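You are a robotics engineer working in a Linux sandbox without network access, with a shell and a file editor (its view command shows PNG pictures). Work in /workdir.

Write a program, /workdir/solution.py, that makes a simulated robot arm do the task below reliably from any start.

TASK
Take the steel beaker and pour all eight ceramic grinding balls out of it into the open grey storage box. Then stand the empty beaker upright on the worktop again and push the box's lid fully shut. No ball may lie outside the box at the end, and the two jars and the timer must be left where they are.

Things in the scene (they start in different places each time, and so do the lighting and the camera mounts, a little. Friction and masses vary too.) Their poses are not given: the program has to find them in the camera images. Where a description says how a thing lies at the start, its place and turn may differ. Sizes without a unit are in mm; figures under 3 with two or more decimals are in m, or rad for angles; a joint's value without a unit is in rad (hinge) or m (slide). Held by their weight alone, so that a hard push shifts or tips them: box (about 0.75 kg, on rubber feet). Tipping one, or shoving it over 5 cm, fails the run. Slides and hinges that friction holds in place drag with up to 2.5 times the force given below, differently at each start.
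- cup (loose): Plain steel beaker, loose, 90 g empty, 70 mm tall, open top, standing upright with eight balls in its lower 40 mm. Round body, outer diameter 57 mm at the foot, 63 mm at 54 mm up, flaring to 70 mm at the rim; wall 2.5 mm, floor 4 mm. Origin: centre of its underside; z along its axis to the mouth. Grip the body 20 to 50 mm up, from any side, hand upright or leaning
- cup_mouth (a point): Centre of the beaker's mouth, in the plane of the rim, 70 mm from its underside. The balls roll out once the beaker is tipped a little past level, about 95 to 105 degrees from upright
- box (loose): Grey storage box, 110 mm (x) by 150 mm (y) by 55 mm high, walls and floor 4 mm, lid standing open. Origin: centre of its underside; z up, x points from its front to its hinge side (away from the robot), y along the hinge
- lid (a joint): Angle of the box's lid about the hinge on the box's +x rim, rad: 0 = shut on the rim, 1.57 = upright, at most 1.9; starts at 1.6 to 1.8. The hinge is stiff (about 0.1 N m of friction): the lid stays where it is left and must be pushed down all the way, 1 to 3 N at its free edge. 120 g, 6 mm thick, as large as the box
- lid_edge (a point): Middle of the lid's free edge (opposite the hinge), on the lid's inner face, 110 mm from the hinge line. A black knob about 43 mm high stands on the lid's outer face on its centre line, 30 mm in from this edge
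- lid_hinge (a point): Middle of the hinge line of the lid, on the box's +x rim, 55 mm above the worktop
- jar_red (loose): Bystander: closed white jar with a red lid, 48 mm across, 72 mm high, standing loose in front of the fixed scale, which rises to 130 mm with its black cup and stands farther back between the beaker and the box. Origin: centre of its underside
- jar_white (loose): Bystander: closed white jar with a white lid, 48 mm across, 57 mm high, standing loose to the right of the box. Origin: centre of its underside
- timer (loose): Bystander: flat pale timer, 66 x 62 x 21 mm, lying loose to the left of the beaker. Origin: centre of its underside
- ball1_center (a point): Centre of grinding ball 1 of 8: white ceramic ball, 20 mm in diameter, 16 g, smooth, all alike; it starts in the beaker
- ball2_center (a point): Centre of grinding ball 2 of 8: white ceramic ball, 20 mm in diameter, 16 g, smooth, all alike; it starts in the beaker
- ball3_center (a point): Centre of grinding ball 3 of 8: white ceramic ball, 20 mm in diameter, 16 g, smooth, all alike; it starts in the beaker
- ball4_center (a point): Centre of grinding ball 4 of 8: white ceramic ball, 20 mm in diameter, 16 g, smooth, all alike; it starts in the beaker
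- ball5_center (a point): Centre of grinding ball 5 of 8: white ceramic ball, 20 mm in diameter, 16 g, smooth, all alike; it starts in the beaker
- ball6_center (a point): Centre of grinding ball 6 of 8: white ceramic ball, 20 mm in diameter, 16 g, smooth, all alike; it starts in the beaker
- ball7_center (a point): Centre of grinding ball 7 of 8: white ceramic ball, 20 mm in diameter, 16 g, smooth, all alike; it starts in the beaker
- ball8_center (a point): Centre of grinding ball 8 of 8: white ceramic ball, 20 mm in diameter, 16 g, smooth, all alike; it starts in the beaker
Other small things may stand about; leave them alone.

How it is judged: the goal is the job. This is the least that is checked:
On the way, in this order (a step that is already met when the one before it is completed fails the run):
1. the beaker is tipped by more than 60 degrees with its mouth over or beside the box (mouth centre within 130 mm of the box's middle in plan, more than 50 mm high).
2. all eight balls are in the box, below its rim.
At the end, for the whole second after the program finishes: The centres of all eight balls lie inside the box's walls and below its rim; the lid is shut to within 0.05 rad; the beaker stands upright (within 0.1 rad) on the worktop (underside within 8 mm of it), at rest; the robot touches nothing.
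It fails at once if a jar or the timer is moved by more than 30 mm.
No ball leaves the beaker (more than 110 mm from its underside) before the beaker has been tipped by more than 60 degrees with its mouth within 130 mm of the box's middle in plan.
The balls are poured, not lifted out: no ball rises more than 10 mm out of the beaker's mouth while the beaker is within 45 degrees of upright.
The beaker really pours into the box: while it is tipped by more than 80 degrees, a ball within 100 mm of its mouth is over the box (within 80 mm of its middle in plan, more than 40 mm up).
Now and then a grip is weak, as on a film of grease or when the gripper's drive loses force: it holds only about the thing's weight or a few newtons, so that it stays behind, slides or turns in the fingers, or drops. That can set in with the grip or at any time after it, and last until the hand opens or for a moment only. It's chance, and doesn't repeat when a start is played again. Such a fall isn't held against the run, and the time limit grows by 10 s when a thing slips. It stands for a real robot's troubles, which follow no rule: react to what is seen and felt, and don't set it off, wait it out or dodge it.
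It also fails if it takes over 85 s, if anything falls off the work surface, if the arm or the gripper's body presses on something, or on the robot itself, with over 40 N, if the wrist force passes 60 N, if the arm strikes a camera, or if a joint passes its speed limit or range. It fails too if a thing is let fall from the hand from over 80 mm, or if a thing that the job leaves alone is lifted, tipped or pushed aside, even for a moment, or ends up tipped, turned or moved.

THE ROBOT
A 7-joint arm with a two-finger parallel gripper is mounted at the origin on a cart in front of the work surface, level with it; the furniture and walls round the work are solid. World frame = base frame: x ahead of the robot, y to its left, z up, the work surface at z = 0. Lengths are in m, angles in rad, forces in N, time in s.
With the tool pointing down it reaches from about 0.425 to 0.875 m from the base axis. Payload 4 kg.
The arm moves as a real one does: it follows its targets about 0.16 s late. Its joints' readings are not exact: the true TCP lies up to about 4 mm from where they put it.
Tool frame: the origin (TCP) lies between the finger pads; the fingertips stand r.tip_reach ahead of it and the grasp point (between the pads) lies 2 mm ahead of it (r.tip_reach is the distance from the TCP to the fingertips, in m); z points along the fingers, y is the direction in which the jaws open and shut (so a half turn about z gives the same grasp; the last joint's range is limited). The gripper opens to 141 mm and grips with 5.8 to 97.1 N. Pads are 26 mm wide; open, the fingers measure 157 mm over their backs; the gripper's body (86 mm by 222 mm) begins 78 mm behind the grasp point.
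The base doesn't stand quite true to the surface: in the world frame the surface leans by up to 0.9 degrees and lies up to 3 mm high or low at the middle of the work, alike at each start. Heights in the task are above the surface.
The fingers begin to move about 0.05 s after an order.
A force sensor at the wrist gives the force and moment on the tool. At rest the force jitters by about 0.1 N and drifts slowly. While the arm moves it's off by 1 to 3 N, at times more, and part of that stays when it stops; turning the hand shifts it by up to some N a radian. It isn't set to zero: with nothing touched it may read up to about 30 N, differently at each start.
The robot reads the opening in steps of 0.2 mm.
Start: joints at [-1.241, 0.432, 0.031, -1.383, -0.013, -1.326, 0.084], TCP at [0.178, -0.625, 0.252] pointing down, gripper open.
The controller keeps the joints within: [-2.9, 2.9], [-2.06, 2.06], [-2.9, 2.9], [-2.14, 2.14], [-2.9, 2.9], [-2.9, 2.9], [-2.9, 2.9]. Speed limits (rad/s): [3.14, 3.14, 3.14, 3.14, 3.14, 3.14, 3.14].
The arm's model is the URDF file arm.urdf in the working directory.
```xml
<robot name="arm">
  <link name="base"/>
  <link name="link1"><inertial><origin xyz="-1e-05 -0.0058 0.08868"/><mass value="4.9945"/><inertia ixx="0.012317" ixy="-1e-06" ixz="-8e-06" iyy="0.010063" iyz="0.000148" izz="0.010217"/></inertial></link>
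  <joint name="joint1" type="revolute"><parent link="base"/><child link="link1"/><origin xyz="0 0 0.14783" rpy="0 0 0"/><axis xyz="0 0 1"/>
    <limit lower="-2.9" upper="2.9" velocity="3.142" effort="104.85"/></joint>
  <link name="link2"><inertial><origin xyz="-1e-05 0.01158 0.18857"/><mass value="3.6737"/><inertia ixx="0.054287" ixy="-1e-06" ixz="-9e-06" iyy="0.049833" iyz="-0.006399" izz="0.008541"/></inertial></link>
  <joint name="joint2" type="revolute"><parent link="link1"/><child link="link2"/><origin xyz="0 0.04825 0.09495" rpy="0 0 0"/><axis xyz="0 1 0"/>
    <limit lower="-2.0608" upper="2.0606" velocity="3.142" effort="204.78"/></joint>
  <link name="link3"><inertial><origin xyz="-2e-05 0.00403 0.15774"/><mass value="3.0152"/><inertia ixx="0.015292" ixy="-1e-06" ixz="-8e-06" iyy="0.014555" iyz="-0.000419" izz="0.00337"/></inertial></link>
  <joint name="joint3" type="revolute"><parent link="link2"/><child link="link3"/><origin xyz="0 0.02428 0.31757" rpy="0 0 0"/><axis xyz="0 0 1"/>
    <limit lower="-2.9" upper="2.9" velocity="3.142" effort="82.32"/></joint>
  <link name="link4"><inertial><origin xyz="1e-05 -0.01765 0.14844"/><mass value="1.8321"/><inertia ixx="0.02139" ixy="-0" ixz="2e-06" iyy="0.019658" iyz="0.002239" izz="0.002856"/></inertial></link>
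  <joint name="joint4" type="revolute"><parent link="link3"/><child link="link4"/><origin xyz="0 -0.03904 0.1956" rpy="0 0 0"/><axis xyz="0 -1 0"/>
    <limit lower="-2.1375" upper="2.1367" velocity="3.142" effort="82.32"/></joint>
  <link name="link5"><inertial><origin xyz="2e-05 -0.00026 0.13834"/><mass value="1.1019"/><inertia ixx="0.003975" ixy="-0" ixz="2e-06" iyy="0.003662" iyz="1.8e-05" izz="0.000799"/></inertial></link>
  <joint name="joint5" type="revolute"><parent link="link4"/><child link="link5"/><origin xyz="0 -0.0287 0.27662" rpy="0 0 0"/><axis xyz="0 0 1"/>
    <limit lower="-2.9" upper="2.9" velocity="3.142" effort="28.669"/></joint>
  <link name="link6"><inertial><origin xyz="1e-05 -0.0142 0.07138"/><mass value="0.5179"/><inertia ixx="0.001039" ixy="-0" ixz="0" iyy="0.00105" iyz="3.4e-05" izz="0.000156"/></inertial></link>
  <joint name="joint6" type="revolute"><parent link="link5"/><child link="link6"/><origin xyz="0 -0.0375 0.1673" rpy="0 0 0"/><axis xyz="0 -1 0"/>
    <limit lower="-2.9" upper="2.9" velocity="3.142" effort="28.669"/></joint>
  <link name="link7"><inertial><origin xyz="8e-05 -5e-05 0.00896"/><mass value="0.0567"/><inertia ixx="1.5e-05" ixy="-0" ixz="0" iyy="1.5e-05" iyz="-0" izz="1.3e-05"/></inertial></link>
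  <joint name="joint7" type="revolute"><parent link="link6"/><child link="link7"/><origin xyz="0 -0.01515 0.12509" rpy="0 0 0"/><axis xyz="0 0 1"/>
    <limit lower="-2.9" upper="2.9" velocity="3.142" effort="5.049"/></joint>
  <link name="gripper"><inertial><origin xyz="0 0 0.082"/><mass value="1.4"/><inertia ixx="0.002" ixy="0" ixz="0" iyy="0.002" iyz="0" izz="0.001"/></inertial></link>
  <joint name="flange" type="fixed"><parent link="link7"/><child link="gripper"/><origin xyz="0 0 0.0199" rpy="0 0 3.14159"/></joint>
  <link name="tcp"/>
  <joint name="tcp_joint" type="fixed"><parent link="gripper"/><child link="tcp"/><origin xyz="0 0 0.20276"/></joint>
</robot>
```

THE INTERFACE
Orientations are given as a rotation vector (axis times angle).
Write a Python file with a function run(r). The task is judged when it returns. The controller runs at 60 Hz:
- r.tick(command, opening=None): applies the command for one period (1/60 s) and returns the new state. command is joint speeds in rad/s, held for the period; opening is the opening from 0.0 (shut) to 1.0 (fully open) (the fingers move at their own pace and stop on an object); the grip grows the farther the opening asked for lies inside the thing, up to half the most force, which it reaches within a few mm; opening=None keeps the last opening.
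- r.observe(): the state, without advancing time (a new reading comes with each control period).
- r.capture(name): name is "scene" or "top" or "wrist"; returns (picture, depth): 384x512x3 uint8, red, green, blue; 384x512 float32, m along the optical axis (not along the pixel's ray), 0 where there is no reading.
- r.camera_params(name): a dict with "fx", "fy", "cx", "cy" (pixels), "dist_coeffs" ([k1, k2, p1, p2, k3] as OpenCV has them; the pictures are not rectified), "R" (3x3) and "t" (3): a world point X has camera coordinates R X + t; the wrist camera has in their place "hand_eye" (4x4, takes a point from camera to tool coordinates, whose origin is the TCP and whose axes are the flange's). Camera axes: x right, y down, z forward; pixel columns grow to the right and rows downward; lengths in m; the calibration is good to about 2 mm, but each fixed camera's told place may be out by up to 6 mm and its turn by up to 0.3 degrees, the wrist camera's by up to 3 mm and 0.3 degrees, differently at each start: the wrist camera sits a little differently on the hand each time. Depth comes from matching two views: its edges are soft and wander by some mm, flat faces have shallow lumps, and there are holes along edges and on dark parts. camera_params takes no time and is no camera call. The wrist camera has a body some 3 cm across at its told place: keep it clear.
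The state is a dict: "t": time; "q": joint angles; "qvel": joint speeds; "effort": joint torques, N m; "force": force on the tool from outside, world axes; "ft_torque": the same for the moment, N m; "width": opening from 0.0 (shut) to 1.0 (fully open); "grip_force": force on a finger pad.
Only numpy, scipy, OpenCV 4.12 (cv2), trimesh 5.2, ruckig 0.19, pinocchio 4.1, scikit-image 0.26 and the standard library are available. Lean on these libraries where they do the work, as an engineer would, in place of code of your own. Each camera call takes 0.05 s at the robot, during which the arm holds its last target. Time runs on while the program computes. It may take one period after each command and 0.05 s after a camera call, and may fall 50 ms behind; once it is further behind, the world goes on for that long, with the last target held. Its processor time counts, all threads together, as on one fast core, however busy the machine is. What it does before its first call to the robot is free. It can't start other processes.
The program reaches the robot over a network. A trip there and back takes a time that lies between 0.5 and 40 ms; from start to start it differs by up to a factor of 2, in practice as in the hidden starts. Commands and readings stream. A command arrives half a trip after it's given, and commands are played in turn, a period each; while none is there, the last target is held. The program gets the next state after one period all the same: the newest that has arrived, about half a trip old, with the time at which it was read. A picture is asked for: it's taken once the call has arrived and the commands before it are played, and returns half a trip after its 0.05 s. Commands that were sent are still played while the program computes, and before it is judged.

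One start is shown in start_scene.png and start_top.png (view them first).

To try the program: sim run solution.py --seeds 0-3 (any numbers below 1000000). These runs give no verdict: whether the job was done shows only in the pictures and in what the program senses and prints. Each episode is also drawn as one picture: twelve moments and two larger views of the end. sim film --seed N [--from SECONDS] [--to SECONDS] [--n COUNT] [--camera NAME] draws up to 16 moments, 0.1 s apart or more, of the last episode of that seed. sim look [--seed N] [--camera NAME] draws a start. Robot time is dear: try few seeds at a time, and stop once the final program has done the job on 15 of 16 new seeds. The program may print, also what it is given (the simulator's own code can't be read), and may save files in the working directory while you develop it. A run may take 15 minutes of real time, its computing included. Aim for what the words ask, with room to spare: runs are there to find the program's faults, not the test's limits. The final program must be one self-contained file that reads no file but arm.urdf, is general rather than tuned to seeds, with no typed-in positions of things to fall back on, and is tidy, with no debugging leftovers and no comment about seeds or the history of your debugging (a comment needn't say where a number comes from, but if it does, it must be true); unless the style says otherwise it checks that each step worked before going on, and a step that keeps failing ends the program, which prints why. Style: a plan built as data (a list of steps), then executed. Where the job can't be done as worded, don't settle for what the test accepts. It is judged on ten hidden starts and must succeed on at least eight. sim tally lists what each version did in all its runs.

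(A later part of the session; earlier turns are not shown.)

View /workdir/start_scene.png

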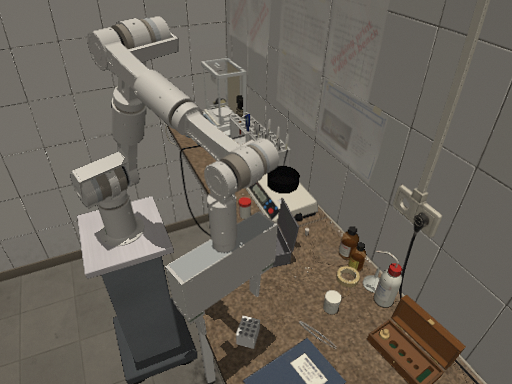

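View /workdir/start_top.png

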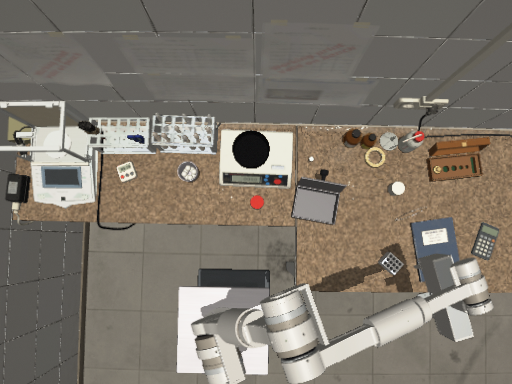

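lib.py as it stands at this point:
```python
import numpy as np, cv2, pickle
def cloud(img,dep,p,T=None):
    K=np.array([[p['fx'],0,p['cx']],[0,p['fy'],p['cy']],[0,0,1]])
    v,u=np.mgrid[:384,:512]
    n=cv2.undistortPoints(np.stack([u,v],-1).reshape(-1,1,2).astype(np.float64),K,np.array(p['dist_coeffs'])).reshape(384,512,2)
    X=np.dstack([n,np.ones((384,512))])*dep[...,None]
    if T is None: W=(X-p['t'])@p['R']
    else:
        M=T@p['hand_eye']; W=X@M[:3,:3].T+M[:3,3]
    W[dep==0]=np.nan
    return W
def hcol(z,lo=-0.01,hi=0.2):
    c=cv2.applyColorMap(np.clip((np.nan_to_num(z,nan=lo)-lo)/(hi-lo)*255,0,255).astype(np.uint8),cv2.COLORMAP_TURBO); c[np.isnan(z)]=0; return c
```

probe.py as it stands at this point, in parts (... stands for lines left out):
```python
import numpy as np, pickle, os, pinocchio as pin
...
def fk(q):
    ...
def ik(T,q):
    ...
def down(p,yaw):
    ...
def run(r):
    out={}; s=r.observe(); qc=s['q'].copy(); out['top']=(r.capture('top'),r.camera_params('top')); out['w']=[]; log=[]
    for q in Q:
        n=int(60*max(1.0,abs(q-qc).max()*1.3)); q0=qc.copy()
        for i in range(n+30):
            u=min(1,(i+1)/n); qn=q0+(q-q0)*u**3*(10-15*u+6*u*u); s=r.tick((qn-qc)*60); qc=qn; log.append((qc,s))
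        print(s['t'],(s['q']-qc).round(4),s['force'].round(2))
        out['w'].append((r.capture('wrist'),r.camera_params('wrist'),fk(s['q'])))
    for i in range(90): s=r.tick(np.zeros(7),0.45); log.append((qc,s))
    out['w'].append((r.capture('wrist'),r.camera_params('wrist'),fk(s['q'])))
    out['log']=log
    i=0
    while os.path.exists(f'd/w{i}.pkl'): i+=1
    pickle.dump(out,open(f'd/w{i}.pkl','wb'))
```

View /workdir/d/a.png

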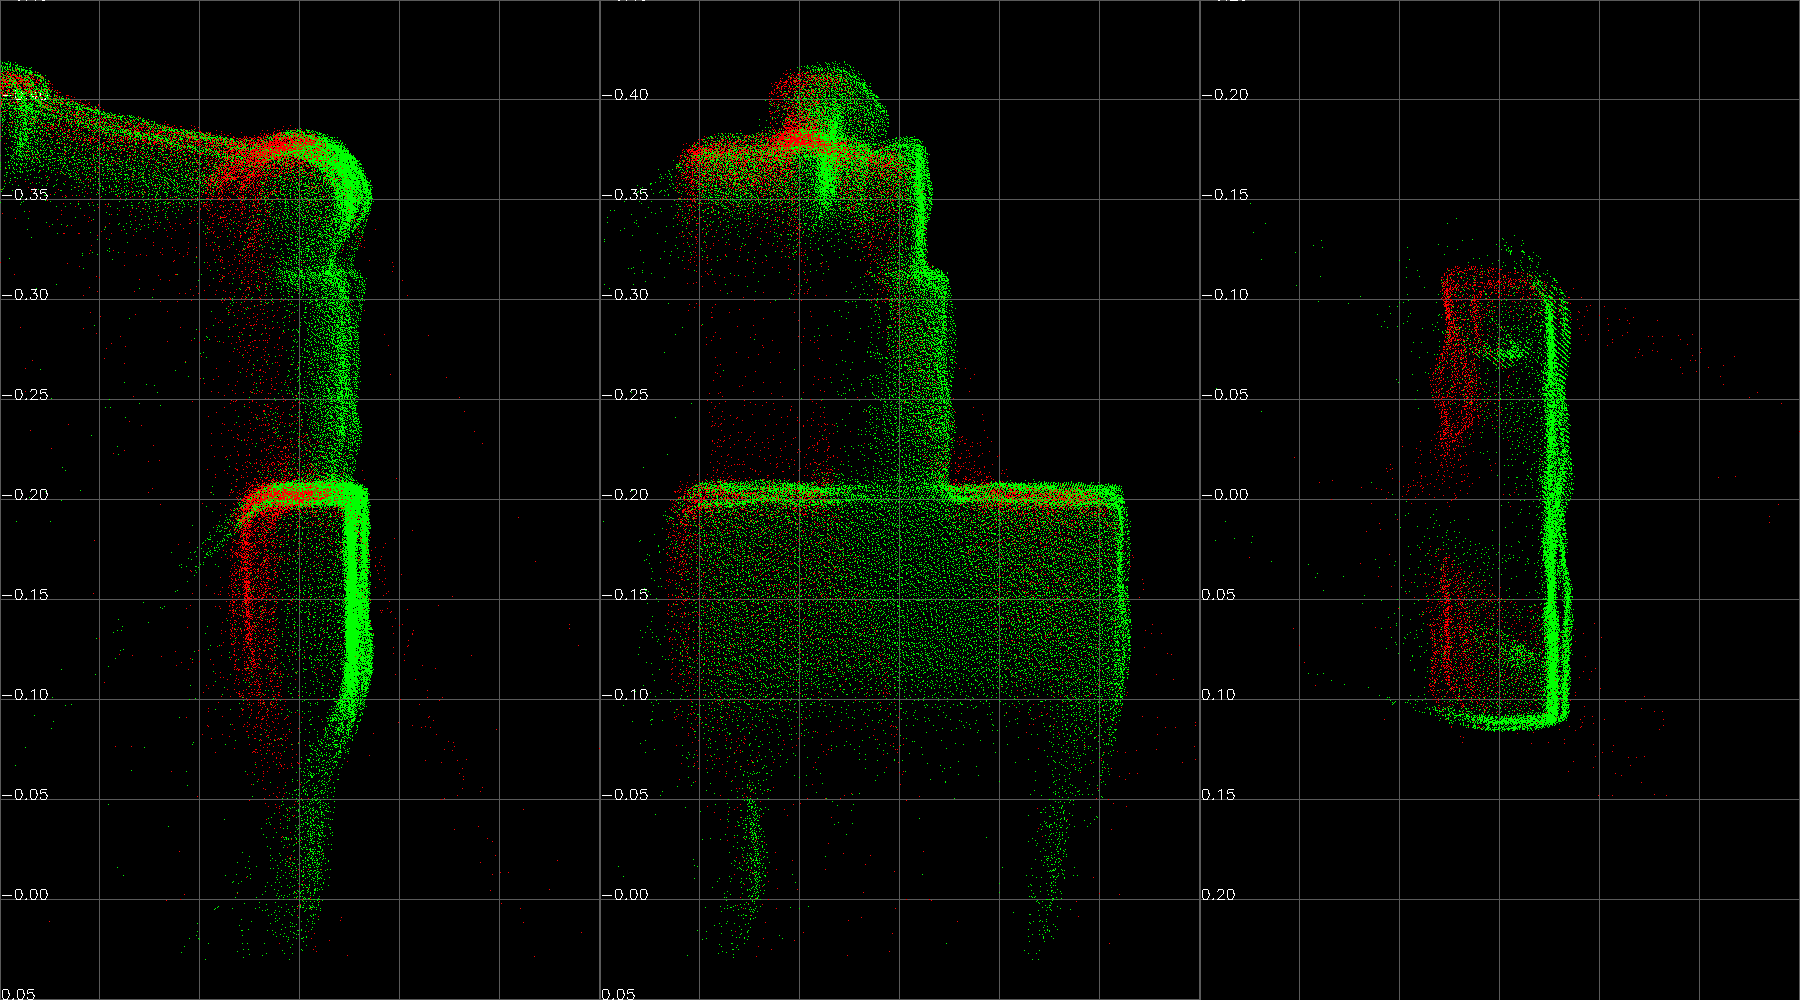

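```bash
cd /workdir; cat > solution.py <<'E'
"""Pour the grinding balls from the beaker into the box, stand the beaker down, shut the lid.

The wrist camera surveys the bench and gives the poses of the box and the beaker and a height
map against which every motion is checked. The job itself is the list PLAN at the end.
Lengths are in m, angles in rad, poses are 4x4 matrices.
"""
import itertools
from collections import Counter, namedtuple

import cv2
import numpy as np
import pinocchio as pin
from scipy import ndimage, optimize
from scipy.spatial.transform import Rotation

cv2.setNumThreads(1)
rad = np.radians

# Robot
RATE = 60
JOINT_RANGE = np.array([2.85, 2.0, 2.85, 2.12, 2.85, 2.3, 2.85])
JOINT_SPEED = 1.6
SHOULDER = np.array([0.0, 0.0, 0.243])
WRIST_BACK = 0.348                      # from the TCP back to the wrist joint
WRIST_REACH = (0.46, 0.93)              # from the shoulder to the wrist joint
STROKE = 0.141
PAD_HALF_WIDTH = 0.013
GRASP_AHEAD = 0.002

# Things
CUP_HEIGHT, CUP_RIM, CUP_FOOT, CUP_WALL = 0.070, 0.035, 0.0285, 0.0025
CUP_PROFILE = np.array([[CUP_FOOT, 0.0], [0.0315, 0.054], [CUP_RIM, CUP_HEIGHT]])
BOX_HALF, BOX_HEIGHT, BOX_WALL = np.array([0.055, 0.075]), 0.055, 0.004
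LID_LENGTH, LID_THICKNESS = 0.110, 0.006
BALL_RADIUS, BALL_COUNT = 0.010, 8

# Height map of the space in front of the robot
CELL = 0.004
MAP_ORIGIN = np.array([0.04, -0.92])
MAP_SHAPE = (190, 420)
MAP_TOP = 0.48

# Way of working
SURVEY_BEARINGS = rad([-50, -36, -14, 12, 35])
SURVEY_RADII = (0.60, 0.54, 0.48, 0.48, 0.55)
SURVEY_HEIGHT = 0.29
GRIP_HEIGHT = 0.032
GRIP_OPENING = 0.100
GRIP_SQUEEZE = 0.006
POUR_LEANS = rad([50, 45, 55, 40])
STANDOFF = 0.080
POUR_TILTS = rad([30, 45, 60, 70, 80, 86, 92, 100, 109, 118])
PUSH_OPENING = 0.080
MARGIN = 0.007                          # least clearance of any planned motion
ROOMY = 0.018                           # clearance beyond which more is no better
FORCE_LIMIT = 25.0


class StepFailed(Exception):
    """A step did not do what it should; the message says why."""


# ---------------------------------------------------------------- geometry

def pose(position=(0, 0, 0), yaw=0.0, pitch=0.0, spin=0.0):
    """Pose turned about z, then about the new y, then about the new z."""
    T = np.eye(4)
    T[:3, :3] = pin.rpy.rpyToMatrix(0.0, pitch, yaw) @ pin.rpy.rpyToMatrix(0.0, 0.0, spin)
    T[:3, 3] = position
    return T


def hand_pose(position, yaw, lean=0.0):
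    """Tool pointing down, camera towards `yaw`; `lean` swings the wrist away from that side."""
    return pose(position, yaw, -lean) @ np.diag([1.0, -1.0, -1.0, 1.0])


def shifted(T, offset):
    T = T.copy()
    T[:3, 3] += offset
    return T


def raised(T, height):
    return shifted(T, [0, 0, height])


def backed_off(T, distance=STANDOFF):
    return shifted(T, -distance * T[:3, 2])


def to_parent(T, points):
    return points @ T[:3, :3].T + T[:3, 3]


def to_local(T, points):
    return (points - T[:3, 3]) @ T[:3, :3]


def angle_between(a, b):
    return float(np.arccos(np.clip(a @ b, -1, 1)))


def tilt_of(T):
    return angle_between(T[:3, 2], np.array([0.0, 0.0, 1.0]))


def turn_between(A, B):
    return pin.log3(B[:3, :3] @ A[:3, :3].T)


def line(A, B):
    """Closely spaced poses from A (left out) to B."""
    turn, shift = turn_between(A, B), B[:3, 3] - A[:3, 3]
    count = int(max(np.linalg.norm(shift) / 0.012, np.linalg.norm(turn) / 0.06)) + 1
    for s in np.arange(1, count + 1) / count:
        T = shifted(A, s * shift)
        T[:3, :3] = pin.exp3(s * turn) @ A[:3, :3]
        yield T


def block_distance(points, low, high):
    """Signed distance to the axis-aligned block between two corners."""
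    d = np.maximum(np.asarray(low) - points, points - np.asarray(high))
    return np.linalg.norm(np.maximum(d, 0), axis=-1) + np.minimum(d.max(axis=-1), 0)


def block_surface(low, high, spacing):
    """Points spread over the faces of a block."""
    axes = [np.linspace(a, b, int(np.ceil((b - a) / spacing)) + 1) for a, b in zip(low, high)]
    points = np.array(list(itertools.product(*axes)))
    return points[block_distance(points, low, high) > -1e-9]


def thinned(points, count):
    return points[::len(points) // count + 1]


# ---------------------------------------------------------------- the robot

MODEL = pin.buildModelFromUrdf("arm.urdf")
DATA = MODEL.createData()
TCP = MODEL.getFrameId("tcp")
MOVING_JOINTS = [0, 1, 3, 4, 5, 6]      # the third joint rests, which keeps the elbow up
ARM_BALLS = [(4, (0, -0.03, 0.14), 0.06), (5, (0, 0, 0), 0.05), (5, (0, 0, 0.08), 0.05),
             (6, (0, 0.05, 0), 0.05), (6, (0, 0, 0), 0.05), (6, (0, -0.015, 0.06), 0.04),
             (7, (0, 0, 0), 0.04)]      # joint, centre in its frame, radius
HAND_BODY = block_surface((-0.043, -0.111, -0.205), (0.043, 0.111, -0.076), 0.025)
CAMERA_BODY = block_surface((0.050, -0.016, -0.202), (0.086, 0.022, -0.166), 0.02)
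CUP_SURFACE = np.array([(r * np.cos(a), r * np.sin(a), z)
                        for z in np.linspace(0, CUP_HEIGHT, 5)
                        for r in [np.interp(z, CUP_PROFILE[:, 1], CUP_PROFILE[:, 0])]
                        for a in rad(np.arange(0, 360, 22.5))])


def forward(q):
    pin.forwardKinematics(MODEL, DATA, q)
    return pin.updateFramePlacement(MODEL, DATA, TCP).homogeneous


def inverse(T, q):
    """Joint angles near q that put the tool at T, or None."""
    q = q.copy()
    for _ in range(40):
        now = forward(q)
        error = np.concatenate([T[:3, 3] - now[:3, 3], turn_between(now, T)])
        if np.abs(error).max() < 1e-4:
            return q if np.all(np.abs(q) <= JOINT_RANGE) else None
        J = pin.computeFrameJacobian(MODEL, DATA, q, TCP, pin.LOCAL_WORLD_ALIGNED)
        J = J[:, MOVING_JOINTS]
        step = np.linalg.solve(J.T @ J + 1e-5 * np.eye(6), J.T @ error)
        q[MOVING_JOINTS] += step * min(1.0, 0.3 / np.abs(step).max())
    return None


def within_reach(T):
    distance = np.linalg.norm(backed_off(T, WRIST_BACK)[:3, 3] - SHOULDER)
    return WRIST_REACH[0] < distance < WRIST_REACH[1]


Leg = namedtuple("Leg", "goal speed turn_rate", defaults=(0.4, 1.4))
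Path = namedtuple("Path", "joints times")


def trace(q, legs):
    """Joint path from q along straight legs, or None if the arm cannot follow them."""
    joints, times, last = [q], [0.0], forward(q)
    for leg in legs:
        for T in line(last, leg.goal):
            q = inverse(T, joints[-1])
            if q is None or np.abs(q - joints[-1]).max() > 0.35:
                return None
            times.append(times[-1] + max(np.abs(q - joints[-1]).max() / JOINT_SPEED,
                                         np.linalg.norm(T[:3, 3] - last[:3, 3]) / leg.speed,
                                         np.linalg.norm(turn_between(last, T)) / leg.turn_rate,
                                         1e-6))
            joints.append(q)
            last = T
    return Path(np.array(joints), np.array(times))


def smooth_targets(path, blend):
    """One joint target per control period, with starts, stops and corners blended."""
    window = np.hanning(int(blend * RATE) + 2)[1:-1]
    clock = np.arange(-len(window), path.times[-1] * RATE + len(window) + 1) / RATE
    return np.column_stack([
        np.convolve(np.interp(clock, path.times, angles), window / window.sum(), "valid")
        for angles in path.joints.T])


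View = namedtuple("View", "points flat eye tool")   # flat: the point lies on no depth edge


class Robot:
    """Motion, gripper and cameras."""

    def __init__(self, r):
        self.r = r
        self.tip_reach = r.tip_reach
        self.state = r.observe()
        self.q = self.state["q"].copy()
        self.rays = {}

    @property
    def tool(self):
        return forward(self.q)

    @property
    def width(self):
        return self.state["width"] * STROKE

    def tick(self, q, width=None):
        self.state = self.r.tick((q - self.q) * RATE, None if width is None else width / STROKE)
        self.q = q

    def wait(self, seconds):
        for _ in range(int(seconds * RATE)):
            self.tick(self.q)

    def settle(self):
        self.wait(0.2)
        for _ in range(RATE):
            if np.abs(self.state["qvel"]).max() < 0.006:
                break
            self.tick(self.q)
        self.q = self.state["q"].copy()

    def steady_force(self):
        readings = []
        for _ in range(6):
            self.tick(self.q)
            readings.append(self.state["force"])
        return np.mean(readings, axis=0)

    def follow(self, path, alarm=None, blend=0.45):
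        """Follow a path; if alarm(state) turns true, brake along it and return False."""
        targets = smooth_targets(path, blend)
        start_force = self.state["force"]
        index, pace, struck, alarmed = 0.0, 1.0, False, False
        while index < len(targets) - 1 and pace > 0:
            index = min(index + pace, len(targets) - 1)
            i = min(int(index), len(targets) - 2)
            self.tick(targets[i] + (index - i) * (targets[i + 1] - targets[i]))
            struck = struck or np.linalg.norm(self.state["force"] - start_force) > FORCE_LIMIT
            alarmed = alarmed or bool(alarm and alarm(self.state))
            if struck or alarmed:
                pace -= 0.25 if struck else 0.08
        if struck:
            self.retrace(targets[:i + 1], 0.5)
            raise StepFailed("the hand ran into something")
        self.settle()
        return not alarmed

    def retrace(self, targets, seconds):
        """Go back, at half speed, over the last part of the targets played."""
        back = np.vstack([self.q, targets[::-1][:int(seconds * RATE)]])
        for q in smooth_targets(Path(back, 2 * np.arange(len(back)) / RATE), 0.1):
            self.tick(q)
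        self.settle()

    def press_down(self, depth, speed, force):
        """Creep down until something pushes back with `force`; return whether it did."""
        path = trace(self.q, [Leg(raised(self.tool, -depth), speed)])
        if path is None:
            return False
        free = self.steady_force()[2]
        targets = smooth_targets(path, 0.1)
        for q in itertools.chain(targets, [targets[-1]] * 12):
            self.tick(q)
            if self.state["force"][2] - free > force:
                return True
        return False

    def set_opening(self, width, wait=True):
        """Order a finger opening and wait for the fingers to stop."""
        self.tick(self.q, width)
        recent = []
        while wait and len(recent) < 2 * RATE:
            self.tick(self.q)
            recent.append(self.width)
            if len(recent) > 15 and np.ptp(recent[-6:]) < 0.0003:
                break

    def hand_points(self, opening):
        """Points on the hand's surface, in the tool frame."""
        finger = block_surface((-PAD_HALF_WIDTH, opening / 2, -0.076),
                               (PAD_HALF_WIDTH, opening / 2 + 0.010, self.tip_reach), 0.014)
        return np.vstack([HAND_BODY, CAMERA_BODY, finger, finger * [1, -1, 1]])

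    def look(self, camera="wrist"):
        """World points that a camera sees; the wrist camera's view omits the hand itself."""
        _, depth = self.r.capture(camera)
        self.tick(self.q)
        params = self.r.camera_params(camera)
        if camera not in self.rays:
            K = np.array([[params["fx"], 0, params["cx"]], [0, params["fy"], params["cy"]],
                          [0, 0, 1]])
            pixels = np.indices(depth.shape, dtype=float)[::-1].reshape(2, -1).T
            xy = cv2.undistortPoints(pixels[:, None].copy(), K, np.array(params["dist_coeffs"]))
            self.rays[camera] = np.dstack([xy.reshape(*depth.shape, 2), np.ones(depth.shape)])
        points, keep = self.rays[camera] * depth[..., None], depth > 0
        tool = forward(self.state["q"])
        if camera == "wrist":
            x, y, z = np.moveaxis(to_parent(params["hand_eye"], points), -1, 0)
            finger = ((np.abs(x) < PAD_HALF_WIDTH + 0.005) & (np.abs(y) > self.width / 2 - 0.005)
                      & (z < self.tip_reach + 0.005))
            hand = (keep & (finger | (z < -0.062))).astype(np.uint8)
            keep &= cv2.dilate(hand, np.ones((11, 11), np.uint8)) == 0
            frame = tool @ params["hand_eye"]
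        else:
            frame = np.eye(4)
            frame[:3, :3], frame[:3, 3] = params["R"].T, -params["R"].T @ params["t"]
        patch = np.ones((3, 3), np.uint8)
        step = cv2.dilate(depth, patch) - cv2.erode(np.where(depth > 0, depth, 9.0), patch)
        return View(to_parent(frame, points[keep]), (step < 0.03 * depth)[keep], frame[:3, 3], tool)


# ---------------------------------------------------------------- perception

def cell_centres():
    return MAP_ORIGIN + CELL * np.moveaxis(np.indices(MAP_SHAPE), 0, -1)


def height_map(points):
    """Highest point in each cell of the map; -inf where there is none."""
    cells = np.rint((points[:, :2] - MAP_ORIGIN) / CELL).astype(int)
    inside = np.all((cells >= 0) & (cells < MAP_SHAPE), axis=1)
    heights = np.full(MAP_SHAPE, -np.inf)
    np.maximum.at(heights.ravel(), np.ravel_multi_index(cells[inside].T, MAP_SHAPE),
                  points[inside, 2])
    return heights


def fit_worktop(points):
    """Coefficients (a, b, c) of the worktop's plane z = a x + b y + c."""
    points = thinned(points, 20000)
    basis, plane = np.column_stack([points[:, :2], np.ones(len(points))]), np.zeros(3)
    for band in (0.015, 0.008, 0.004, 0.003):
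        near = np.abs(points[:, 2] - basis @ plane) < band
        plane = np.linalg.lstsq(basis[near], points[near, 2], rcond=None)[0]
    return plane


def template_score(heights, parts):
    """Per cell, the product over (mask, low, high) of the mask's share with a height between."""
    score = 1.0
    for mask, low, high in parts:
        fits = ((heights > low) & (heights < high)).astype(np.float32)
        score = score * cv2.filter2D(fits, -1, (mask / mask.sum()).astype(np.float32))
    return score


def best_cell(score):
    cell = np.unravel_index(np.argmax(score), MAP_SHAPE)
    return score[cell], MAP_ORIGIN + CELL * np.array(cell)


class Box(namedtuple("Box", "x y yaw lid z")):
    """The box's place and turn, its lid's angle, and the worktop's height under it."""

    @property
    def frame(self):
        return pose((self.x, self.y, self.z), self.yaw)

    @property
    def lid_frame(self):
        """Origin in the middle of the hinge; the lid lies along -x, its outer face towards +z."""
        return self.frame @ pose((BOX_HALF[0], 0, BOX_HEIGHT), pitch=self.lid)

    def body_distance(self, points):
        return block_distance(to_local(self.frame, points), (*-BOX_HALF, 0),
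                              (*BOX_HALF, BOX_HEIGHT))

    def lid_distance(self, points):
        return block_distance(to_local(self.lid_frame, points), (-LID_LENGTH, -BOX_HALF[1], 0),
                              (0, BOX_HALF[1], LID_THICKNESS))

    def knob_distance(self, points):
        return block_distance(to_local(self.lid_frame, points), (-0.098, -0.018, 0),
                              (-0.062, 0.018, LID_THICKNESS + 0.043))

    def distance(self, points):
        return np.minimum.reduce([self.body_distance(points), self.lid_distance(points),
                                  self.knob_distance(points)])

    def misfit(self, points):
        """Distance of points from the middle of the walls or from the lid's faces."""
        local = to_local(self.frame, points)
        walls = np.hypot((np.abs(local[:, :2]) - BOX_HALF + BOX_WALL / 2).max(axis=1),
                         np.maximum(local[:, 2] - BOX_HEIGHT, 0))
        return np.minimum(walls, np.abs(self.lid_distance(points)))


def detect_box(heights):
    """Rough (x, y, yaw) of the open box in a height map."""
    x, y = np.indices((61, 61)) * CELL - 30 * CELL
    found = []
    for yaw in rad(np.arange(-60, 61, 5)):
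        u, v = x * np.cos(yaw) + y * np.sin(yaw), y * np.cos(yaw) - x * np.sin(yaw)
        edge = np.maximum(np.abs(u) - BOX_HALF[0], np.abs(v) - BOX_HALF[1])
        parts = [((np.abs(edge + BOX_WALL / 2) < CELL / 2) & (u < 0.045), 0.025, 0.07),
                 (edge < -0.018, -0.005, 0.03),
                 ((np.abs(u - 0.066) < 0.008) & (np.abs(v) < BOX_HALF[1]), 0.07, 0.19)]
        score, place = best_cell(template_score(heights, parts))
        found.append((score, *place, yaw))
    score, *guess = max(found)
    if score < 0.2:
        raise StepFailed("no open box is in sight")
    return guess


def fit_box(points, box):
    """Refine a box's pose and lid angle; also return the share of near points it explains."""
    points = points[(np.abs(points[:, :2] - box[:2]).max(axis=1) < 0.15)
                    & (points[:, 2] > box.z + 0.03)]
    if len(points) < 200:
        raise StepFailed("the box is not where it was")
    points = thinned(points, 5000)
    lids = [box._replace(lid=lid) for lid in np.arange(0, 1.95, 0.05)]
    box = max(lids, key=lambda b: np.sum(b.misfit(points) < 0.005))
    for reach in (0.012, 0.006):
        near = points[box.misfit(points) < reach]
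        fit = optimize.least_squares(lambda p: Box(*p, box.z).misfit(near), box[:4],
                                     loss="cauchy", f_scale=0.002, x_scale=[1, 1, 10, 10],
                                     max_nfev=15)
        box = Box(*fit.x, box.z)
    return box, np.mean(box.misfit(points[box.distance(points) < 0.02]) < 0.004)


def detect_cup(heights):
    """Rough (x, y) of the upright beaker in a height map, or None."""
    radius = np.hypot(*(np.indices((31, 31)) * CELL - 15 * CELL))
    parts = [(np.abs(radius - CUP_RIM + CELL / 2) < CELL / 2, 0.045, 0.08),
             (radius < 0.02, -0.005, 0.052),
             (np.abs(radius - 0.052) < 0.004, -0.02, 0.045)]
    score, place = best_cell(template_score(heights, parts))
    return place if score > 0.3 else None


def cup_misfit(cup, points, eye):
    """Distance of points from those faces of the beaker's wall and floor that the eye sees."""
    p, eye = to_local(cup, points), to_local(cup, eye)
    radius = np.hypot(p[:, 0], p[:, 1])
    inner_face = np.sum(p[:, :2] * (eye - p)[:, :2], axis=1) < 0
    wall = np.interp(p[:, 2], CUP_PROFILE[:, 1], CUP_PROFILE[:, 0]) - CUP_WALL * inner_face
    beyond = np.maximum(p[:, 2] - CUP_HEIGHT, 0) + np.maximum(-p[:, 2], 0)
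    floor = np.hypot(p[:, 2] - 0.004 * (eye[2] > 0), np.maximum(radius - CUP_FOOT, 0))
    return np.minimum(np.hypot(radius - wall, beyond), floor)


def fit_cup(points, eye, guesses, standing=False):
    """Best beaker pose from the guesses, and how many points lie on it.

    A standing beaker is only slid over the worktop; otherwise its axis is fitted too.
    """
    def moved(cup, p):
        if standing:
            return shifted(cup, [*p, 0])
        change = pose(p[:3])
        change[:3, :3] = pin.exp3(np.array([p[3], p[4], 0]) / CUP_RIM)
        return cup @ raised(np.eye(4), CUP_RIM) @ change @ raised(np.eye(4), -CUP_RIM)

    def refined(cup):
        for scale in (0.003, 0.001):
            near = sample[cup_misfit(cup, sample, eye) < 5 * scale]
            if len(near) < 20:
                break
            fit = optimize.least_squares(lambda p: cup_misfit(moved(cup, p), near, eye),
                                         np.zeros(2 if standing else 5), loss="cauchy",
                                         f_scale=scale, x_scale=0.01, max_nfev=12)
            cup = moved(cup, fit.x)
        return cup

    def support(cup, points, band):
        return int(np.sum(cup_misfit(cup, points, eye) < band))

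    sample = thinned(points, 1200)
    guesses = sorted(guesses, key=lambda cup: -support(cup, sample, 0.004))[:4]
    cup = max(map(refined, guesses), key=lambda cup: support(cup, sample, 0.0015))
    return cup, support(cup, points, 0.0015)


def count_balls(points, box):
    """Number of balls lying on the floor of the box."""
    local = to_local(box.frame, points)
    inside = np.all(np.abs(local[:, :2]) < BOX_HALF - BOX_WALL - 0.003, axis=1)
    floor = np.percentile(local[inside, 2], 25) if inside.any() else 0.0
    height = local[:, 2] - floor
    tops = local[inside & (height > 1.5 * BALL_RADIUS) & (height < 2.6 * BALL_RADIUS), :2]
    pixel_area = np.prod(2 * (BOX_HALF - BOX_WALL - 0.003)) / max(inside.sum(), 1)
    count = 0
    while len(tops):
        apart = np.linalg.norm(thinned(tops, 600)[:, None] - tops, axis=2)
        crowd = np.sum(apart < 0.7 * BALL_RADIUS, axis=1)
        if crowd.max() * pixel_area < 0.5 * np.pi * (0.7 * BALL_RADIUS) ** 2:
            break
        tops = tops[apart[np.argmax(crowd)] > 1.25 * BALL_RADIUS]
        count += 1
    return count


class Bench:
    """The worktop, the box, the beaker, and the distance to everything else."""

    def __init__(self, views, overviews):
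        points = np.vstack([view.points for view in views])
        self.plane = fit_worktop(points)
        heights = self.heights_of(points)
        x, y, yaw = detect_box(heights)
        self.box, share = fit_box(points, Box(x, y, yaw, np.pi / 2, self.level((x, y))))
        if share < 0.5:
            raise StepFailed("the box's shape does not match what is seen")
        place = detect_cup(heights)
        if place is None:
            raise StepFailed("no upright beaker is in sight")
        self.cup = self.standing_at(place)
        self.map_obstacles(np.vstack([view.points[view.flat] for view in views]), overviews)

    def level(self, places):
        return np.asarray(places)[..., :2] @ self.plane[:2] + self.plane[2]

    def standing_at(self, place, yaw=0.0):
        return pose((*place[:2], self.level(place)), yaw)

    def heights_of(self, points):
        return height_map(points) - self.level(cell_centres())

    def map_obstacles(self, points, overviews):
        """Build the distance field of all but the box and the beaker, and the map of free room."""
        cells = cell_centres()
        near = self.heights_of(points[self.box.distance(points) > 0.012])
        on_cup = np.linalg.norm(cells - self.cup[:2, 3], axis=-1) < CUP_RIM + 0.012
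        near[on_cup] = 0.0

        # The top camera, aligned to the survey, adds what is tall or was out of sight.
        # The arm stands elsewhere in each of its pictures, so the lower reading is the scene's.
        maps = np.array([self.heights_of(view.points[view.flat]) for view in overviews])
        far = np.where(np.isfinite(maps), maps, np.inf).min(axis=0)
        far = ndimage.grey_closing(np.where(np.isfinite(far), far, -1.0), 3)
        seen, surveyed = np.isfinite(near) & ~on_cup, np.clip(near, -0.03, 0.15)
        shifts = [np.roll(far, shift, (0, 1)) for shift in itertools.product(range(-6, 7), repeat=2)]
        far = min(shifts, key=lambda m: np.abs(np.clip(m[seen], -0.03, 0.15) - surveyed[seen]).sum())
        by_box = block_distance(to_local(self.box.frame, np.dstack([cells, np.zeros(MAP_SHAPE)])),
                                (-0.075, -0.10, -1), (0.15, 0.10, 1)) < 0
        useful = ~by_box & ~on_cup & (far > np.where(np.isfinite(near), 0.14, 0.03))
        self.heights = np.where(useful, np.maximum(near, far), near)

        layers = np.arange(0, MAP_TOP, 2 * CELL)
        solid = np.where(self.heights > 0.012, self.heights, -1.0)
        plan_distances = np.array([
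            cv2.distanceTransform((solid < z - CELL).astype(np.uint8), cv2.DIST_L2, 5)
            for z in layers]).clip(0, 100) * CELL
        self.field = plan_distances.copy()
        for k in range(1, 12):
            self.field[k:] = np.minimum(self.field[k:],
                                        np.hypot(plan_distances[:-k], 2 * CELL * k))
        taken = ndimage.binary_opening(~(np.abs(near) < 0.006), np.ones((2, 2)))
        self.room = ndimage.distance_transform_edt(~taken) * CELL

    def clutter_distance(self, points):
        index = np.stack([(points[..., 2] - self.level(points)) / (2 * CELL),
                          *np.moveaxis((points[..., :2] - MAP_ORIGIN) / CELL, -1, 0)])
        return ndimage.map_coordinates(self.field, index, order=1, mode="nearest")

    def cup_distance(self, points):
        p = to_local(self.cup, points)
        section = np.stack([np.hypot(p[..., 0], p[..., 1]), p[..., 2]], axis=-1)
        return block_distance(section, (-CUP_RIM, 0), (CUP_RIM, CUP_HEIGHT))

    def clearance(self, tools, hand, held=None, ignore=()):
        """Per tool pose, the least distance from the hand and a held beaker to anything."""
        tools = np.asarray(tools)
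        body = hand if held is None else np.vstack([hand, to_parent(held, CUP_SURFACE)])
        points = body @ tools[:, :3, :3].transpose(0, 2, 1) + tools[:, None, :3, 3]
        distance = self.clutter_distance(points)
        by_box = np.linalg.norm(points - self.box.frame[:3, 3], axis=-1) < 0.26
        to_box = self.box.body_distance if "lid" in ignore else self.box.distance
        distance[by_box] = np.minimum(distance[by_box], to_box(points[by_box]))
        if held is None and "cup" not in ignore:
            distance = np.minimum(distance, self.cup_distance(points))
        above = (points[..., 2] - self.level(points))[:, :len(hand)]
        return np.minimum(distance.min(axis=1), above.min(axis=1) + MARGIN)

    def path_clearance(self, path, hand, held=None, ignore=()):
        """Clearance of the hand and the arm at each point of a path."""
        tools, centres = [], []
        for q in path.joints:
            tools.append(forward(q))
            centres.append([DATA.oMi[joint].act(np.array(centre, float))
                            for joint, centre, _ in ARM_BALLS])
        centres = np.array(centres)
        arm = np.minimum(self.clutter_distance(centres), self.box.distance(centres))
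        arm = (arm - [radius for _, _, radius in ARM_BALLS]).min(axis=1)
        return np.minimum(arm, self.clearance(tools, hand, held, ignore))

    def free_places(self, near):
        """Places where the beaker can stand well clear of all else, nearest first."""
        places = cell_centres()[::5, ::5][self.room[::5, ::5] > CUP_RIM + 0.025]
        middles = np.column_stack([places, np.full(len(places), CUP_HEIGHT / 2)])
        places = places[self.box.distance(middles) > CUP_RIM + 0.03]
        return places[np.argsort(np.linalg.norm(places - near[:2], axis=1))]


# ---------------------------------------------------------------- planning

def grasp_pose(cup, spin, lean):
    """Tool pose that grips the beaker, leaning from its axis, with the camera on the mouth's side."""
    return cup @ backed_off(hand_pose((0, 0, GRIP_HEIGHT), spin, lean), GRASP_AHEAD)


def aligned(held):
    """The same beaker in the tool frame, with its x axis square to the jaws."""
    axis = held[:3, 2]
    x = np.cross([0.0, -1.0, 0.0], axis)
    x /= np.linalg.norm(x)
    result = held.copy()
    result[:3, :3] = np.column_stack([x, np.cross(axis, x), axis])
    return result


def pour_poses(box, held, swing, roll, lip, gap):
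    """Tool poses that tip the beaker about its lip, which stays `gap` or more above the rim.

    The beaker pours along the hinge, swung towards the box's front by `swing`; `roll` turns
    the hand about the beaker's axis, away from the lid.
    """
    to_tool, poses = np.linalg.inv(held), []
    for tilt in POUR_TILTS:
        foot_drop = max(CUP_HEIGHT * np.cos(tilt) - (CUP_RIM - CUP_FOOT) * np.sin(tilt), 0)
        at_lip = pose((*lip, BOX_HEIGHT + gap + foot_drop), -np.pi / 2 - swing, tilt)
        spin = roll * min(tilt / rad(80), 1)
        poses.append(box.frame @ at_lip @ pose((-CUP_RIM, 0, -CUP_HEIGHT), spin) @ to_tool)
    return poses


def lid_push_poses(box, tip_reach, start_lean, end_lean):
    """Tool poses that take the fingertips down behind the lid and fold it nearly shut.

    The contact slides towards the hinge as it goes, so that friction presses the box down
    and does not help to tip it.
    """
    corners = np.array([[side * PAD_HALF_WIDTH, 0, tip_reach] for side in (-1, 1)])

    def touching(angle, radius, lean):
        lid = box._replace(lid=angle).lid_frame
        T = hand_pose((0, 0, 0), box.yaw, lean)
        corner = min(to_parent(T, corners), key=lambda c: c @ lid[:3, 2])
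        return shifted(T, to_parent(lid, np.array([-radius, 0, LID_THICKNESS])) - corner)

    first = min(box.lid, np.pi / 2 - start_lean)
    poses = [touching(angle, np.interp(angle, [0.5, np.pi / 2], [0.082, 0.096]),
                      np.interp(angle, [0, first], [end_lean, start_lean]))
             for angle in np.linspace(first, 0.10, 12)]
    behind = backed_off(touching(box.lid, LID_LENGTH, start_lean), -0.014)
    behind = shifted(behind, 0.014 * (behind[:3, 0] if box.lid > 1.0 else box.lid_frame[:3, 2]))
    return [backed_off(behind, 0.04), behind] + poses


class Job:
    """The steps of the job and what they have learnt about the scene."""

    def __init__(self, r):
        self.robot = Robot(r)
        self.bench = None
        self.held = None                # pose of the beaker in the tool frame while it is held
        self.grip_state = None          # robot state when that pose was last measured
        self.pour_legs = None
        self.spent = []                 # tool poses by which to back out of the pour

    # -------- moving

    def checked(self, legs, opening, ignore=(), q=None, margin=MARGIN):
        """Path along the legs if the arm can follow it and it keeps clear, else None."""
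        path = trace(self.robot.q if q is None else q, legs)
        if path is None:
            return None
        room = self.bench.path_clearance(path, self.robot.hand_points(opening), self.held, ignore)
        needed = min(margin, room[0] - 0.003, max(MARGIN, room[-1] - 0.003))
        return path if room.min() >= needed else None

    def route(self, goal, opening, speed=0.4, turn_rate=1.4, ignore=()):
        """Lowest clear path to a goal: up, across and down. None if there is none."""
        start, hand = self.robot.tool, self.robot.hand_points(opening)
        low = min(start[2, 3], goal[2, 3])
        least = min(ROOMY, self.bench.clearance([start, goal], hand, self.held, ignore).min() - 0.003)
        for height, bulge in itertools.product(low + np.arange(0.02, 0.33, 0.025), (0, 0.03, 0.06)):
            up, over = (raised(T, max(height - T[2, 3], 0)) for T in (start, goal))
            across = list(line(up, over))
            middle = across[len(across) // 2]
            middle = shifted(middle, np.append(middle[:2, 3], 0) * bulge / np.hypot(*middle[:2, 3]))
            samples = [*line(up, middle), *line(middle, over)][::2]
            if (not all(map(within_reach, samples))
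                    or self.bench.clearance(samples, hand, self.held, ignore).min() < least):
                continue
            path = self.checked([Leg(T, speed, turn_rate) for T in (up, middle, over, goal)],
                                opening, ignore, margin=ROOMY)
            if path:
                return path
        return None

    def go(self, goals, opening, ignore=()):
        """Take the empty hand to the first of the goals that it can get to."""
        for goal in goals:
            path = within_reach(goal) and self.route(goal, opening, ignore=ignore)
            if path:
                self.robot.set_opening(opening, wait=False)
                self.robot.follow(path)
                return
        raise StepFailed("no clear path was found")

    def move(self, legs, alarm=None, blend=0.35):
        """Follow a short motion whose clearance has been seen to already."""
        path = trace(self.robot.q, legs)
        if path is None:
            raise StepFailed("the arm cannot follow the motion")
        return self.robot.follow(path, alarm, blend)

    def look_down_on(self, place, opening):
        """Put the wrist camera over a place and look."""
        views = []
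        for height, yaw in itertools.product((0.22, 0.27), rad([-45, -90, 0])):
            T = hand_pose((*place[:2], height), yaw)
            views.append(shifted(T, -0.05 * T[:3, 0]))
        self.go(views + [shifted(T, [0.04, 0, 0.05]) for T in views], opening)
        return self.robot.look()

    # -------- the beaker

    def loose_points(self, view, centre, reach):
        """Points near a place that belong neither to the worktop, the box nor the clutter."""
        points = view.points[view.flat]
        points = points[np.linalg.norm(points - centre, axis=1) < reach]
        return points[(points[:, 2] - self.bench.level(points) > 0.008)
                      & (self.bench.clutter_distance(points) > 0.006)
                      & (self.bench.box.misfit(points) > 0.006)]

    def see_standing_cup(self):
        """Measure the beaker in front of the hand; return whether it stands there upright."""
        view, guess = self.robot.look(), self.bench.cup
        points = self.loose_points(view, guess[:3, 3] + [0, 0, CUP_HEIGHT / 2], 0.075)
        cup, support = fit_cup(points, view.eye, [guess], standing=True)
        if support < 500 or tilt_of(fit_cup(points, view.eye, [cup])[0]) > 0.12:
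            return False
        self.bench.cup = self.bench.standing_at(cup[:2, 3])
        return True

    def see_held_cup(self):
        """Measure the beaker in the hand; return how far (m, rad) it has moved, None if gone."""
        view, before = self.robot.look(), self.held
        if not 0.05 < self.robot.width < 0.08:
            return None
        points = self.loose_points(view, view.tool[:3, 3], 0.085)
        guesses = [view.tool @ pose(pitch=turn) @ before @ raised(np.eye(4), slide)
                   for turn in rad(np.arange(-80, 81, 10)) for slide in (-0.024, -0.012, 0, 0.012)]
        cup, support = fit_cup(points, view.eye, guesses)
        if support < 800:
            return None
        self.held = aligned(np.linalg.inv(view.tool) @ cup)
        self.grip_state = self.robot.state
        middle = np.array([0, 0, GRIP_HEIGHT])
        return (np.linalg.norm(to_parent(self.held, middle) - to_parent(before, middle)),
                angle_between(self.held[:3, 2], before[:3, 2]))

    def slipping(self, state):
        """Whether the fingers feel the grip give: the beaker tapers, so sliding changes the width."""
        return (abs(state["width"] - self.grip_state["width"]) * STROKE > 0.0007
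                or state["grip_force"] < 0.5 * self.grip_state["grip_force"])

    def confirm_grip(self, undisturbed=True):
        change = self.see_held_cup()
        if change is None:
            raise StepFailed("the beaker has left the hand")
        if not undisturbed or change[0] > 0.005 or change[1] > rad(6):
            raise StepFailed(f"the beaker slipped ({1000 * change[0]:.0f} mm, "
                             f"{np.degrees(change[1]):.0f} degrees)")

    def grasps(self, cup, leans):
        """Reachable, clear tool poses for gripping the beaker, best first."""
        options = [(grasp_pose(cup, spin, lean), rank) for rank, lean in enumerate(leans)
                   for spin in rad(np.arange(0, 360, 6))]
        options = [(T, rank) for T, rank in options
                   if within_reach(T) and within_reach(backed_off(T))]
        if not options:
            return
        hand = self.robot.hand_points(GRIP_OPENING)
        room = np.min([self.bench.clearance([move(T) for T, _ in options], hand, ignore=["cup"])
                       for move in (lambda T: T, backed_off, lambda T: raised(T, 0.06))], axis=0)
        cost = [0.002 * rank - min(free, ROOMY) + 0.003 * abs(np.arctan2(T[0, 0], -T[1, 0]))
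                for (T, rank), free in zip(options, room)]
        for i in np.argsort(cost):
            if room[i] >= MARGIN + 0.003 and inverse(options[i][0], self.robot.q) is not None:
                yield options[i][0]

    def grip(self, grasps):
        """Approach with the first workable grasp, aim again from close by, grip and lift."""
        robot, bench = self.robot, self.bench
        self.go(map(backed_off, itertools.islice(grasps, 6)), GRIP_OPENING)
        expected = bench.cup[:3, 3]
        if not self.see_standing_cup():
            raise StepFailed("the beaker does not stand where it was seen")
        grasp = shifted(backed_off(robot.tool, -STANDOFF), bench.cup[:3, 3] - expected)
        self.move([Leg(backed_off(grasp), 0.12), Leg(grasp, 0.12)])
        robot.set_opening(2 * CUP_PROFILE[1, 0] - GRIP_SQUEEZE)
        self.held = aligned(np.linalg.inv(robot.tool) @ bench.cup)
        if robot.state["grip_force"] < 10 or self.see_held_cup() is None:
            raise StepFailed("the fingers have no firm hold of the beaker")
        self.confirm_grip(self.move([Leg(raised(robot.tool, 0.02), 0.08)], self.slipping))

    def release(self):
        """Open the fingers and draw the hand back."""
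        self.robot.set_opening(GRIP_OPENING)
        self.held, self.spent = None, []
        tool = self.robot.tool
        for goal in (backed_off(tool), raised(backed_off(tool, 0.05), 0.04), raised(tool, 0.08)):
            path = self.checked([Leg(goal, 0.2)], GRIP_OPENING, ["cup"])
            if path:
                self.robot.follow(path, blend=0.35)
                return
        raise StepFailed("the hand cannot draw back from the beaker")

    def upright_tool(self, place, yaw, height):
        """Tool pose that holds the beaker upright at a height over a place."""
        return raised(self.bench.standing_at(place, yaw), height) @ np.linalg.inv(self.held)

    def held_cup(self):
        return self.robot.tool @ self.held

    def path_to_free_place(self, suits):
        """Path that takes the held beaker to just above the nearest place that suits."""
        bench, cup = self.bench, self.held_cup()
        yaw = np.arctan2(-cup[0, 1], cup[1, 1])
        hand = self.robot.hand_points(GRIP_OPENING)
        for place in bench.free_places(cup[:3, 3]):
            tools = [self.upright_tool(place, yaw + turn, 0)
                     for turn in rad([0, 15, -15, 30, -30, 45, -45, 60, -60])]
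            tools = [T for T in tools if within_reach(T) and within_reach(backed_off(T))]
            if not tools:
                continue
            room = np.minimum(bench.clearance(tools, hand, self.held),
                              bench.clearance(list(map(backed_off, tools)), hand, ignore=["cup"]))
            tools = [T for T, free in zip(tools, room)
                     if free >= ROOMY and inverse(T, self.robot.q) is not None]
            if tools and suits(place):
                path = self.route(raised(tools[0], 0.015), self.robot.width, 0.25, 1.0)
                if path:
                    return path
        raise StepFailed("there is no free place for the beaker")

    def stand_cup(self):
        """Lower the held beaker, which hangs just above the worktop, stand it there and let go."""
        cup = self.held_cup()
        yaw = np.arctan2(-cup[0, 1], cup[1, 1])
        self.move([Leg(self.upright_tool(cup[:3, 3], yaw, 0.006), 0.05, 0.6)], blend=0.25)
        self.robot.press_down(0.016, 0.010, 2.5)
        self.bench.cup = self.bench.standing_at(cup[:3, 3])
        self.release()

    def pourable_at(self, place):
        return next(self.grasps(self.bench.standing_at(place), POUR_LEANS), None) is not None

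    # -------- steps

    def survey(self):
        robot = self.robot
        overviews, views = [robot.look("top")], []
        for bearing, radius in zip(SURVEY_BEARINGS, SURVEY_RADII):
            place = (radius * np.cos(bearing), radius * np.sin(bearing), SURVEY_HEIGHT)
            self.move([Leg(hand_pose(place, -np.pi / 2), 0.5)], blend=0.4)
            views.append(robot.look())
        self.bench = Bench(views, overviews + [robot.look("top")])

    def make_room(self):
        """If the beaker stands too tight for a leaning grip, move it with the hand upright."""
        if not self.pourable_at(self.bench.cup[:3, 3]):
            self.grip(self.grasps(self.bench.cup, rad([15, 0, 25])))
            self.put_down(self.pourable_at)

    def pick(self):
        self.grip(self.grasps(self.bench.cup, POUR_LEANS))

    def carry(self):
        """Choose the way of pouring that keeps clearest and bring the beaker to its start."""
        robot, bench = self.robot, self.bench
        hand, options = robot.hand_points(robot.width), []
        for swing, roll, back, gap in itertools.product(rad([10, 20, 30, 40]), rad([0, 15, 30]),
                                                        (0.006, 0.016), (0.012, 0.022)):
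            poses = pour_poses(bench.box, self.held, swing, roll, (-back, 0.030), gap)
            if all(map(within_reach, poses)):
                room = bench.clearance(poses[1::2], hand, self.held).min()
                cost = 0.004 * swing + 0.002 * roll + 0.15 * back + 0.6 * gap - min(room, 0.014)
                options.append((cost, poses))
        for _, poses in sorted(options, key=lambda option: option[0])[:8]:
            rates = rad(np.interp(POUR_TILTS, rad([60, 80, 100, 118]), [40, 14, 14, 25]))
            legs = [Leg(T, 0.1, rate) for T, rate in zip(poses, rates)]
            start = inverse(poses[0], robot.q)
            path = (start is not None and self.checked(legs, robot.width, q=start)
                    and self.route(poses[0], robot.width, 0.25, 0.8))
            if path:
                self.pour_legs = legs
                self.confirm_grip(robot.follow(path, self.slipping, 0.6))
                return
        raise StepFailed("no clear way of pouring was found")

    def pour(self):
        robot = self.robot
        undisturbed = self.move(self.pour_legs, self.slipping)
        robot.wait(0.4)
        poses = [leg.goal for leg in self.pour_legs]
        reached = np.argmin([np.linalg.norm(turn_between(T, robot.tool)) for T in poses])
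        self.spent = poses[:reached][::-1]
        self.confirm_grip(undisturbed)

    def put_down(self, suits=lambda place: True):
        if self.spent:
            self.move([Leg(T, 0.2, 1.2) for T in self.spent])
            self.spent = []
            if self.see_held_cup() is None:
                raise StepFailed("the beaker has left the hand")
        self.robot.follow(self.path_to_free_place(suits))
        if self.see_held_cup() is None:
            raise StepFailed("the beaker has left the hand")
        self.stand_cup()
        if not self.see_standing_cup():
            raise StepFailed("the beaker does not stand upright")

    def regain_cup(self):
        if self.held is not None and self.see_held_cup() is not None:
            self.put_down(self.pourable_at)
        else:
            self.release()

    def check_balls(self):
        view = self.look_down_on(self.bench.box, PUSH_OPENING)
        self.bench.box, _ = fit_box(view.points, self.bench.box)
        count = count_balls(view.points, self.bench.box)
        if count < BALL_COUNT:
            raise StepFailed(f"only {count} balls are seen in the box")

    def shut_lid(self):
        robot, bench = self.robot, self.bench
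        for leans in rad([(0, 0), (0, -12), (12, 0), (12, -12), (-12, -24), (20, 0)]):
            poses = lid_push_poses(bench.box, robot.tip_reach, *leans)
            legs = [Leg(T, 0.07) for T in poses[1:]]
            start = inverse(poses[0], robot.q)
            path = (start is not None and self.checked(legs, PUSH_OPENING, ["lid"], start)
                    and self.route(poses[0], PUSH_OPENING))
            if path:
                break
        else:
            raise StepFailed("no clear way of pushing the lid was found")
        robot.follow(path)
        free = robot.steady_force()
        try:
            if not self.move(legs, lambda state: np.linalg.norm(state["force"] - free) > 12):
                raise StepFailed("the lid resists")
            robot.press_down(0.018, 0.008, 6.0)
        finally:
            self.move([Leg(raised(robot.tool, 0.06), 0.15)], blend=0.25)

    def check_lid(self):
        view = self.look_down_on(self.bench.box, PUSH_OPENING)
        self.bench.box, _ = fit_box(view.points, self.bench.box)
        if self.bench.box.lid > 0.035:
            raise StepFailed(f"the lid is still open by {self.bench.box.lid:.2f} rad")


Step = namedtuple("Step", "action on_failure tries")

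PLAN = [
    Step(Job.survey, None, 1),
    Step(Job.make_room, Job.regain_cup, 3),
    Step(Job.pick, Job.regain_cup, 3),
    Step(Job.carry, Job.regain_cup, 3),
    Step(Job.pour, Job.regain_cup, 3),
    Step(Job.put_down, Job.regain_cup, 3),
    Step(Job.check_balls, None, 1),
    Step(Job.shut_lid, None, 1),
    Step(Job.check_lid, None, 1),
]


def run(r):
    job, failures, index = Job(r), Counter(), 0
    while index < len(PLAN):
        step = PLAN[index]
        name = step.action.__name__
        try:
            step.action(job)
            print(f"{job.robot.state['t']:5.1f} s  {name}: done")
            index += 1
        except StepFailed as reason:
            print(f"{job.robot.state['t']:5.1f} s  {name}: {reason}")
            failures[name] += 1
            if failures[name] >= step.tries:
                return
            step.on_failure(job)
            index = 1
E
cat > harness.py <<'E'

# ---- development harness
import pickle, os, traceback, time
_run=run
class _Rec:
    def __init__(s,r): s.r=r; s.tip_reach=r.tip_reach; s.log=[]; s.caps=[]; s.op=None
    def observe(s): s.last=s.r.observe(); return s.last
    def tick(s,c,o=None):
        if o is not None: s.op=o
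        s.last=s.r.tick(c,o); s.log.append((np.array(c),s.op,s.last)); return s.last
    def camera_params(s,n): return s.r.camera_params(n)
    def capture(s,n):
        c=s.r.capture(n); s.caps.append((n,c,s.r.camera_params(n),s.last)); return c
def _wrap(name,fmt):
    f=globals()[name]
    def g(*a,**k):
        o=f(*a,**k); print('      ',name,fmt(o,a,k)); return o
    globals()[name]=g
_wrap('fit_box',lambda o,a,k:(np.round(o[0],4),round(o[1],2)))
_wrap('fit_cup',lambda o,a,k:(o[0][:3,3].round(4),round(np.degrees(tilt_of(o[0])),1),o[1],len(a[0])))
_wrap('count_balls',lambda o,a,k:o)
_s=Job.see_held_cup
def _shc(self):
    o=_s(self); print('       held',round(self.robot.state['t'],1),o and (round(o[0]*1000,1),round(np.degrees(o[1]),1)),round(self.robot.width*1000,1),round(self.robot.state['grip_force'],1)); return o
Job.see_held_cup=_shc
def run(r):
    R=_Rec(r)
    try: _run(R)
    except Exception: print(traceback.format_exc())
    i=0
    while os.path.exists(f'd/r{i}.pkl'): i+=1
    pickle.dump((R.log,R.caps),open(f'd/r{i}.pkl','wb')); print('log',i)
E
cat > off.py <<'E'
import pickle,time,numpy as np,cv2
import solution as S
from lib import hcol
np.set_printoptions(precision=4,suppress=True,linewidth=150)
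class Fake:
    tip_reach=0.014
    def __init__(s): s.q=np.array([-1.241, 0.432, 0.031, -1.383, -0.013, -1.326, 0.084]); s.t=0; s.w=1.
    def observe(s): return dict(t=s.t,q=s.q.copy(),qvel=np.zeros(7),force=np.zeros(3),width=s.w,grip_force=40.)
    def tick(s,c,o=None):
        s.q=s.q+np.array(c)/60; s.t+=1/60; assert abs(np.array(c)).max()<2.5
        if o is not None: s.w=o
        return s.observe()
    def capture(s,n): return s.cap
    def camera_params(s,n): return s.par
def view(name,cap,par,q,w=1.):
    f=Fake(); f.q=q; f.w=w; f.cap=cap; f.par=par; return S.Robot(f).look(name)
E
cat > t1.py <<'E'
from off import *
out=[]
for i in range(2):
    o=pickle.load(open(f'd/w{i}.pkl','rb')); q=Fake().q; V=[]
    for cap,p,T in o['w'][:6]:
        q=S.inverse(T,q); V.append(view('wrist',cap,p,q))
    top=view('top',*o['top'],q)
    t=time.process_time(); b=S.Bench(V,[top]); print(time.process_time()-t,np.array(b.box),b.cup[:3,3])
    for v in V[:2]: print(S.fit_box(v.points,b.box), S.count_balls(v.points,b.box))
    h=b.heights.copy(); h[~np.isfinite(h)]=np.nan; c=hcol(h,-.01,.3)
    for p in b.free_places(np.zeros(2)): k=np.rint((p-S.MAP_ORIGIN)/S.CELL).astype(int); c[k[0],k[1]]=255
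    out.append(cv2.resize(c[::-1,::-1],None,fx=4,fy=4,interpolation=0))
cv2.imwrite('d/a.png',np.vstack(out))
E
python t1.py
```

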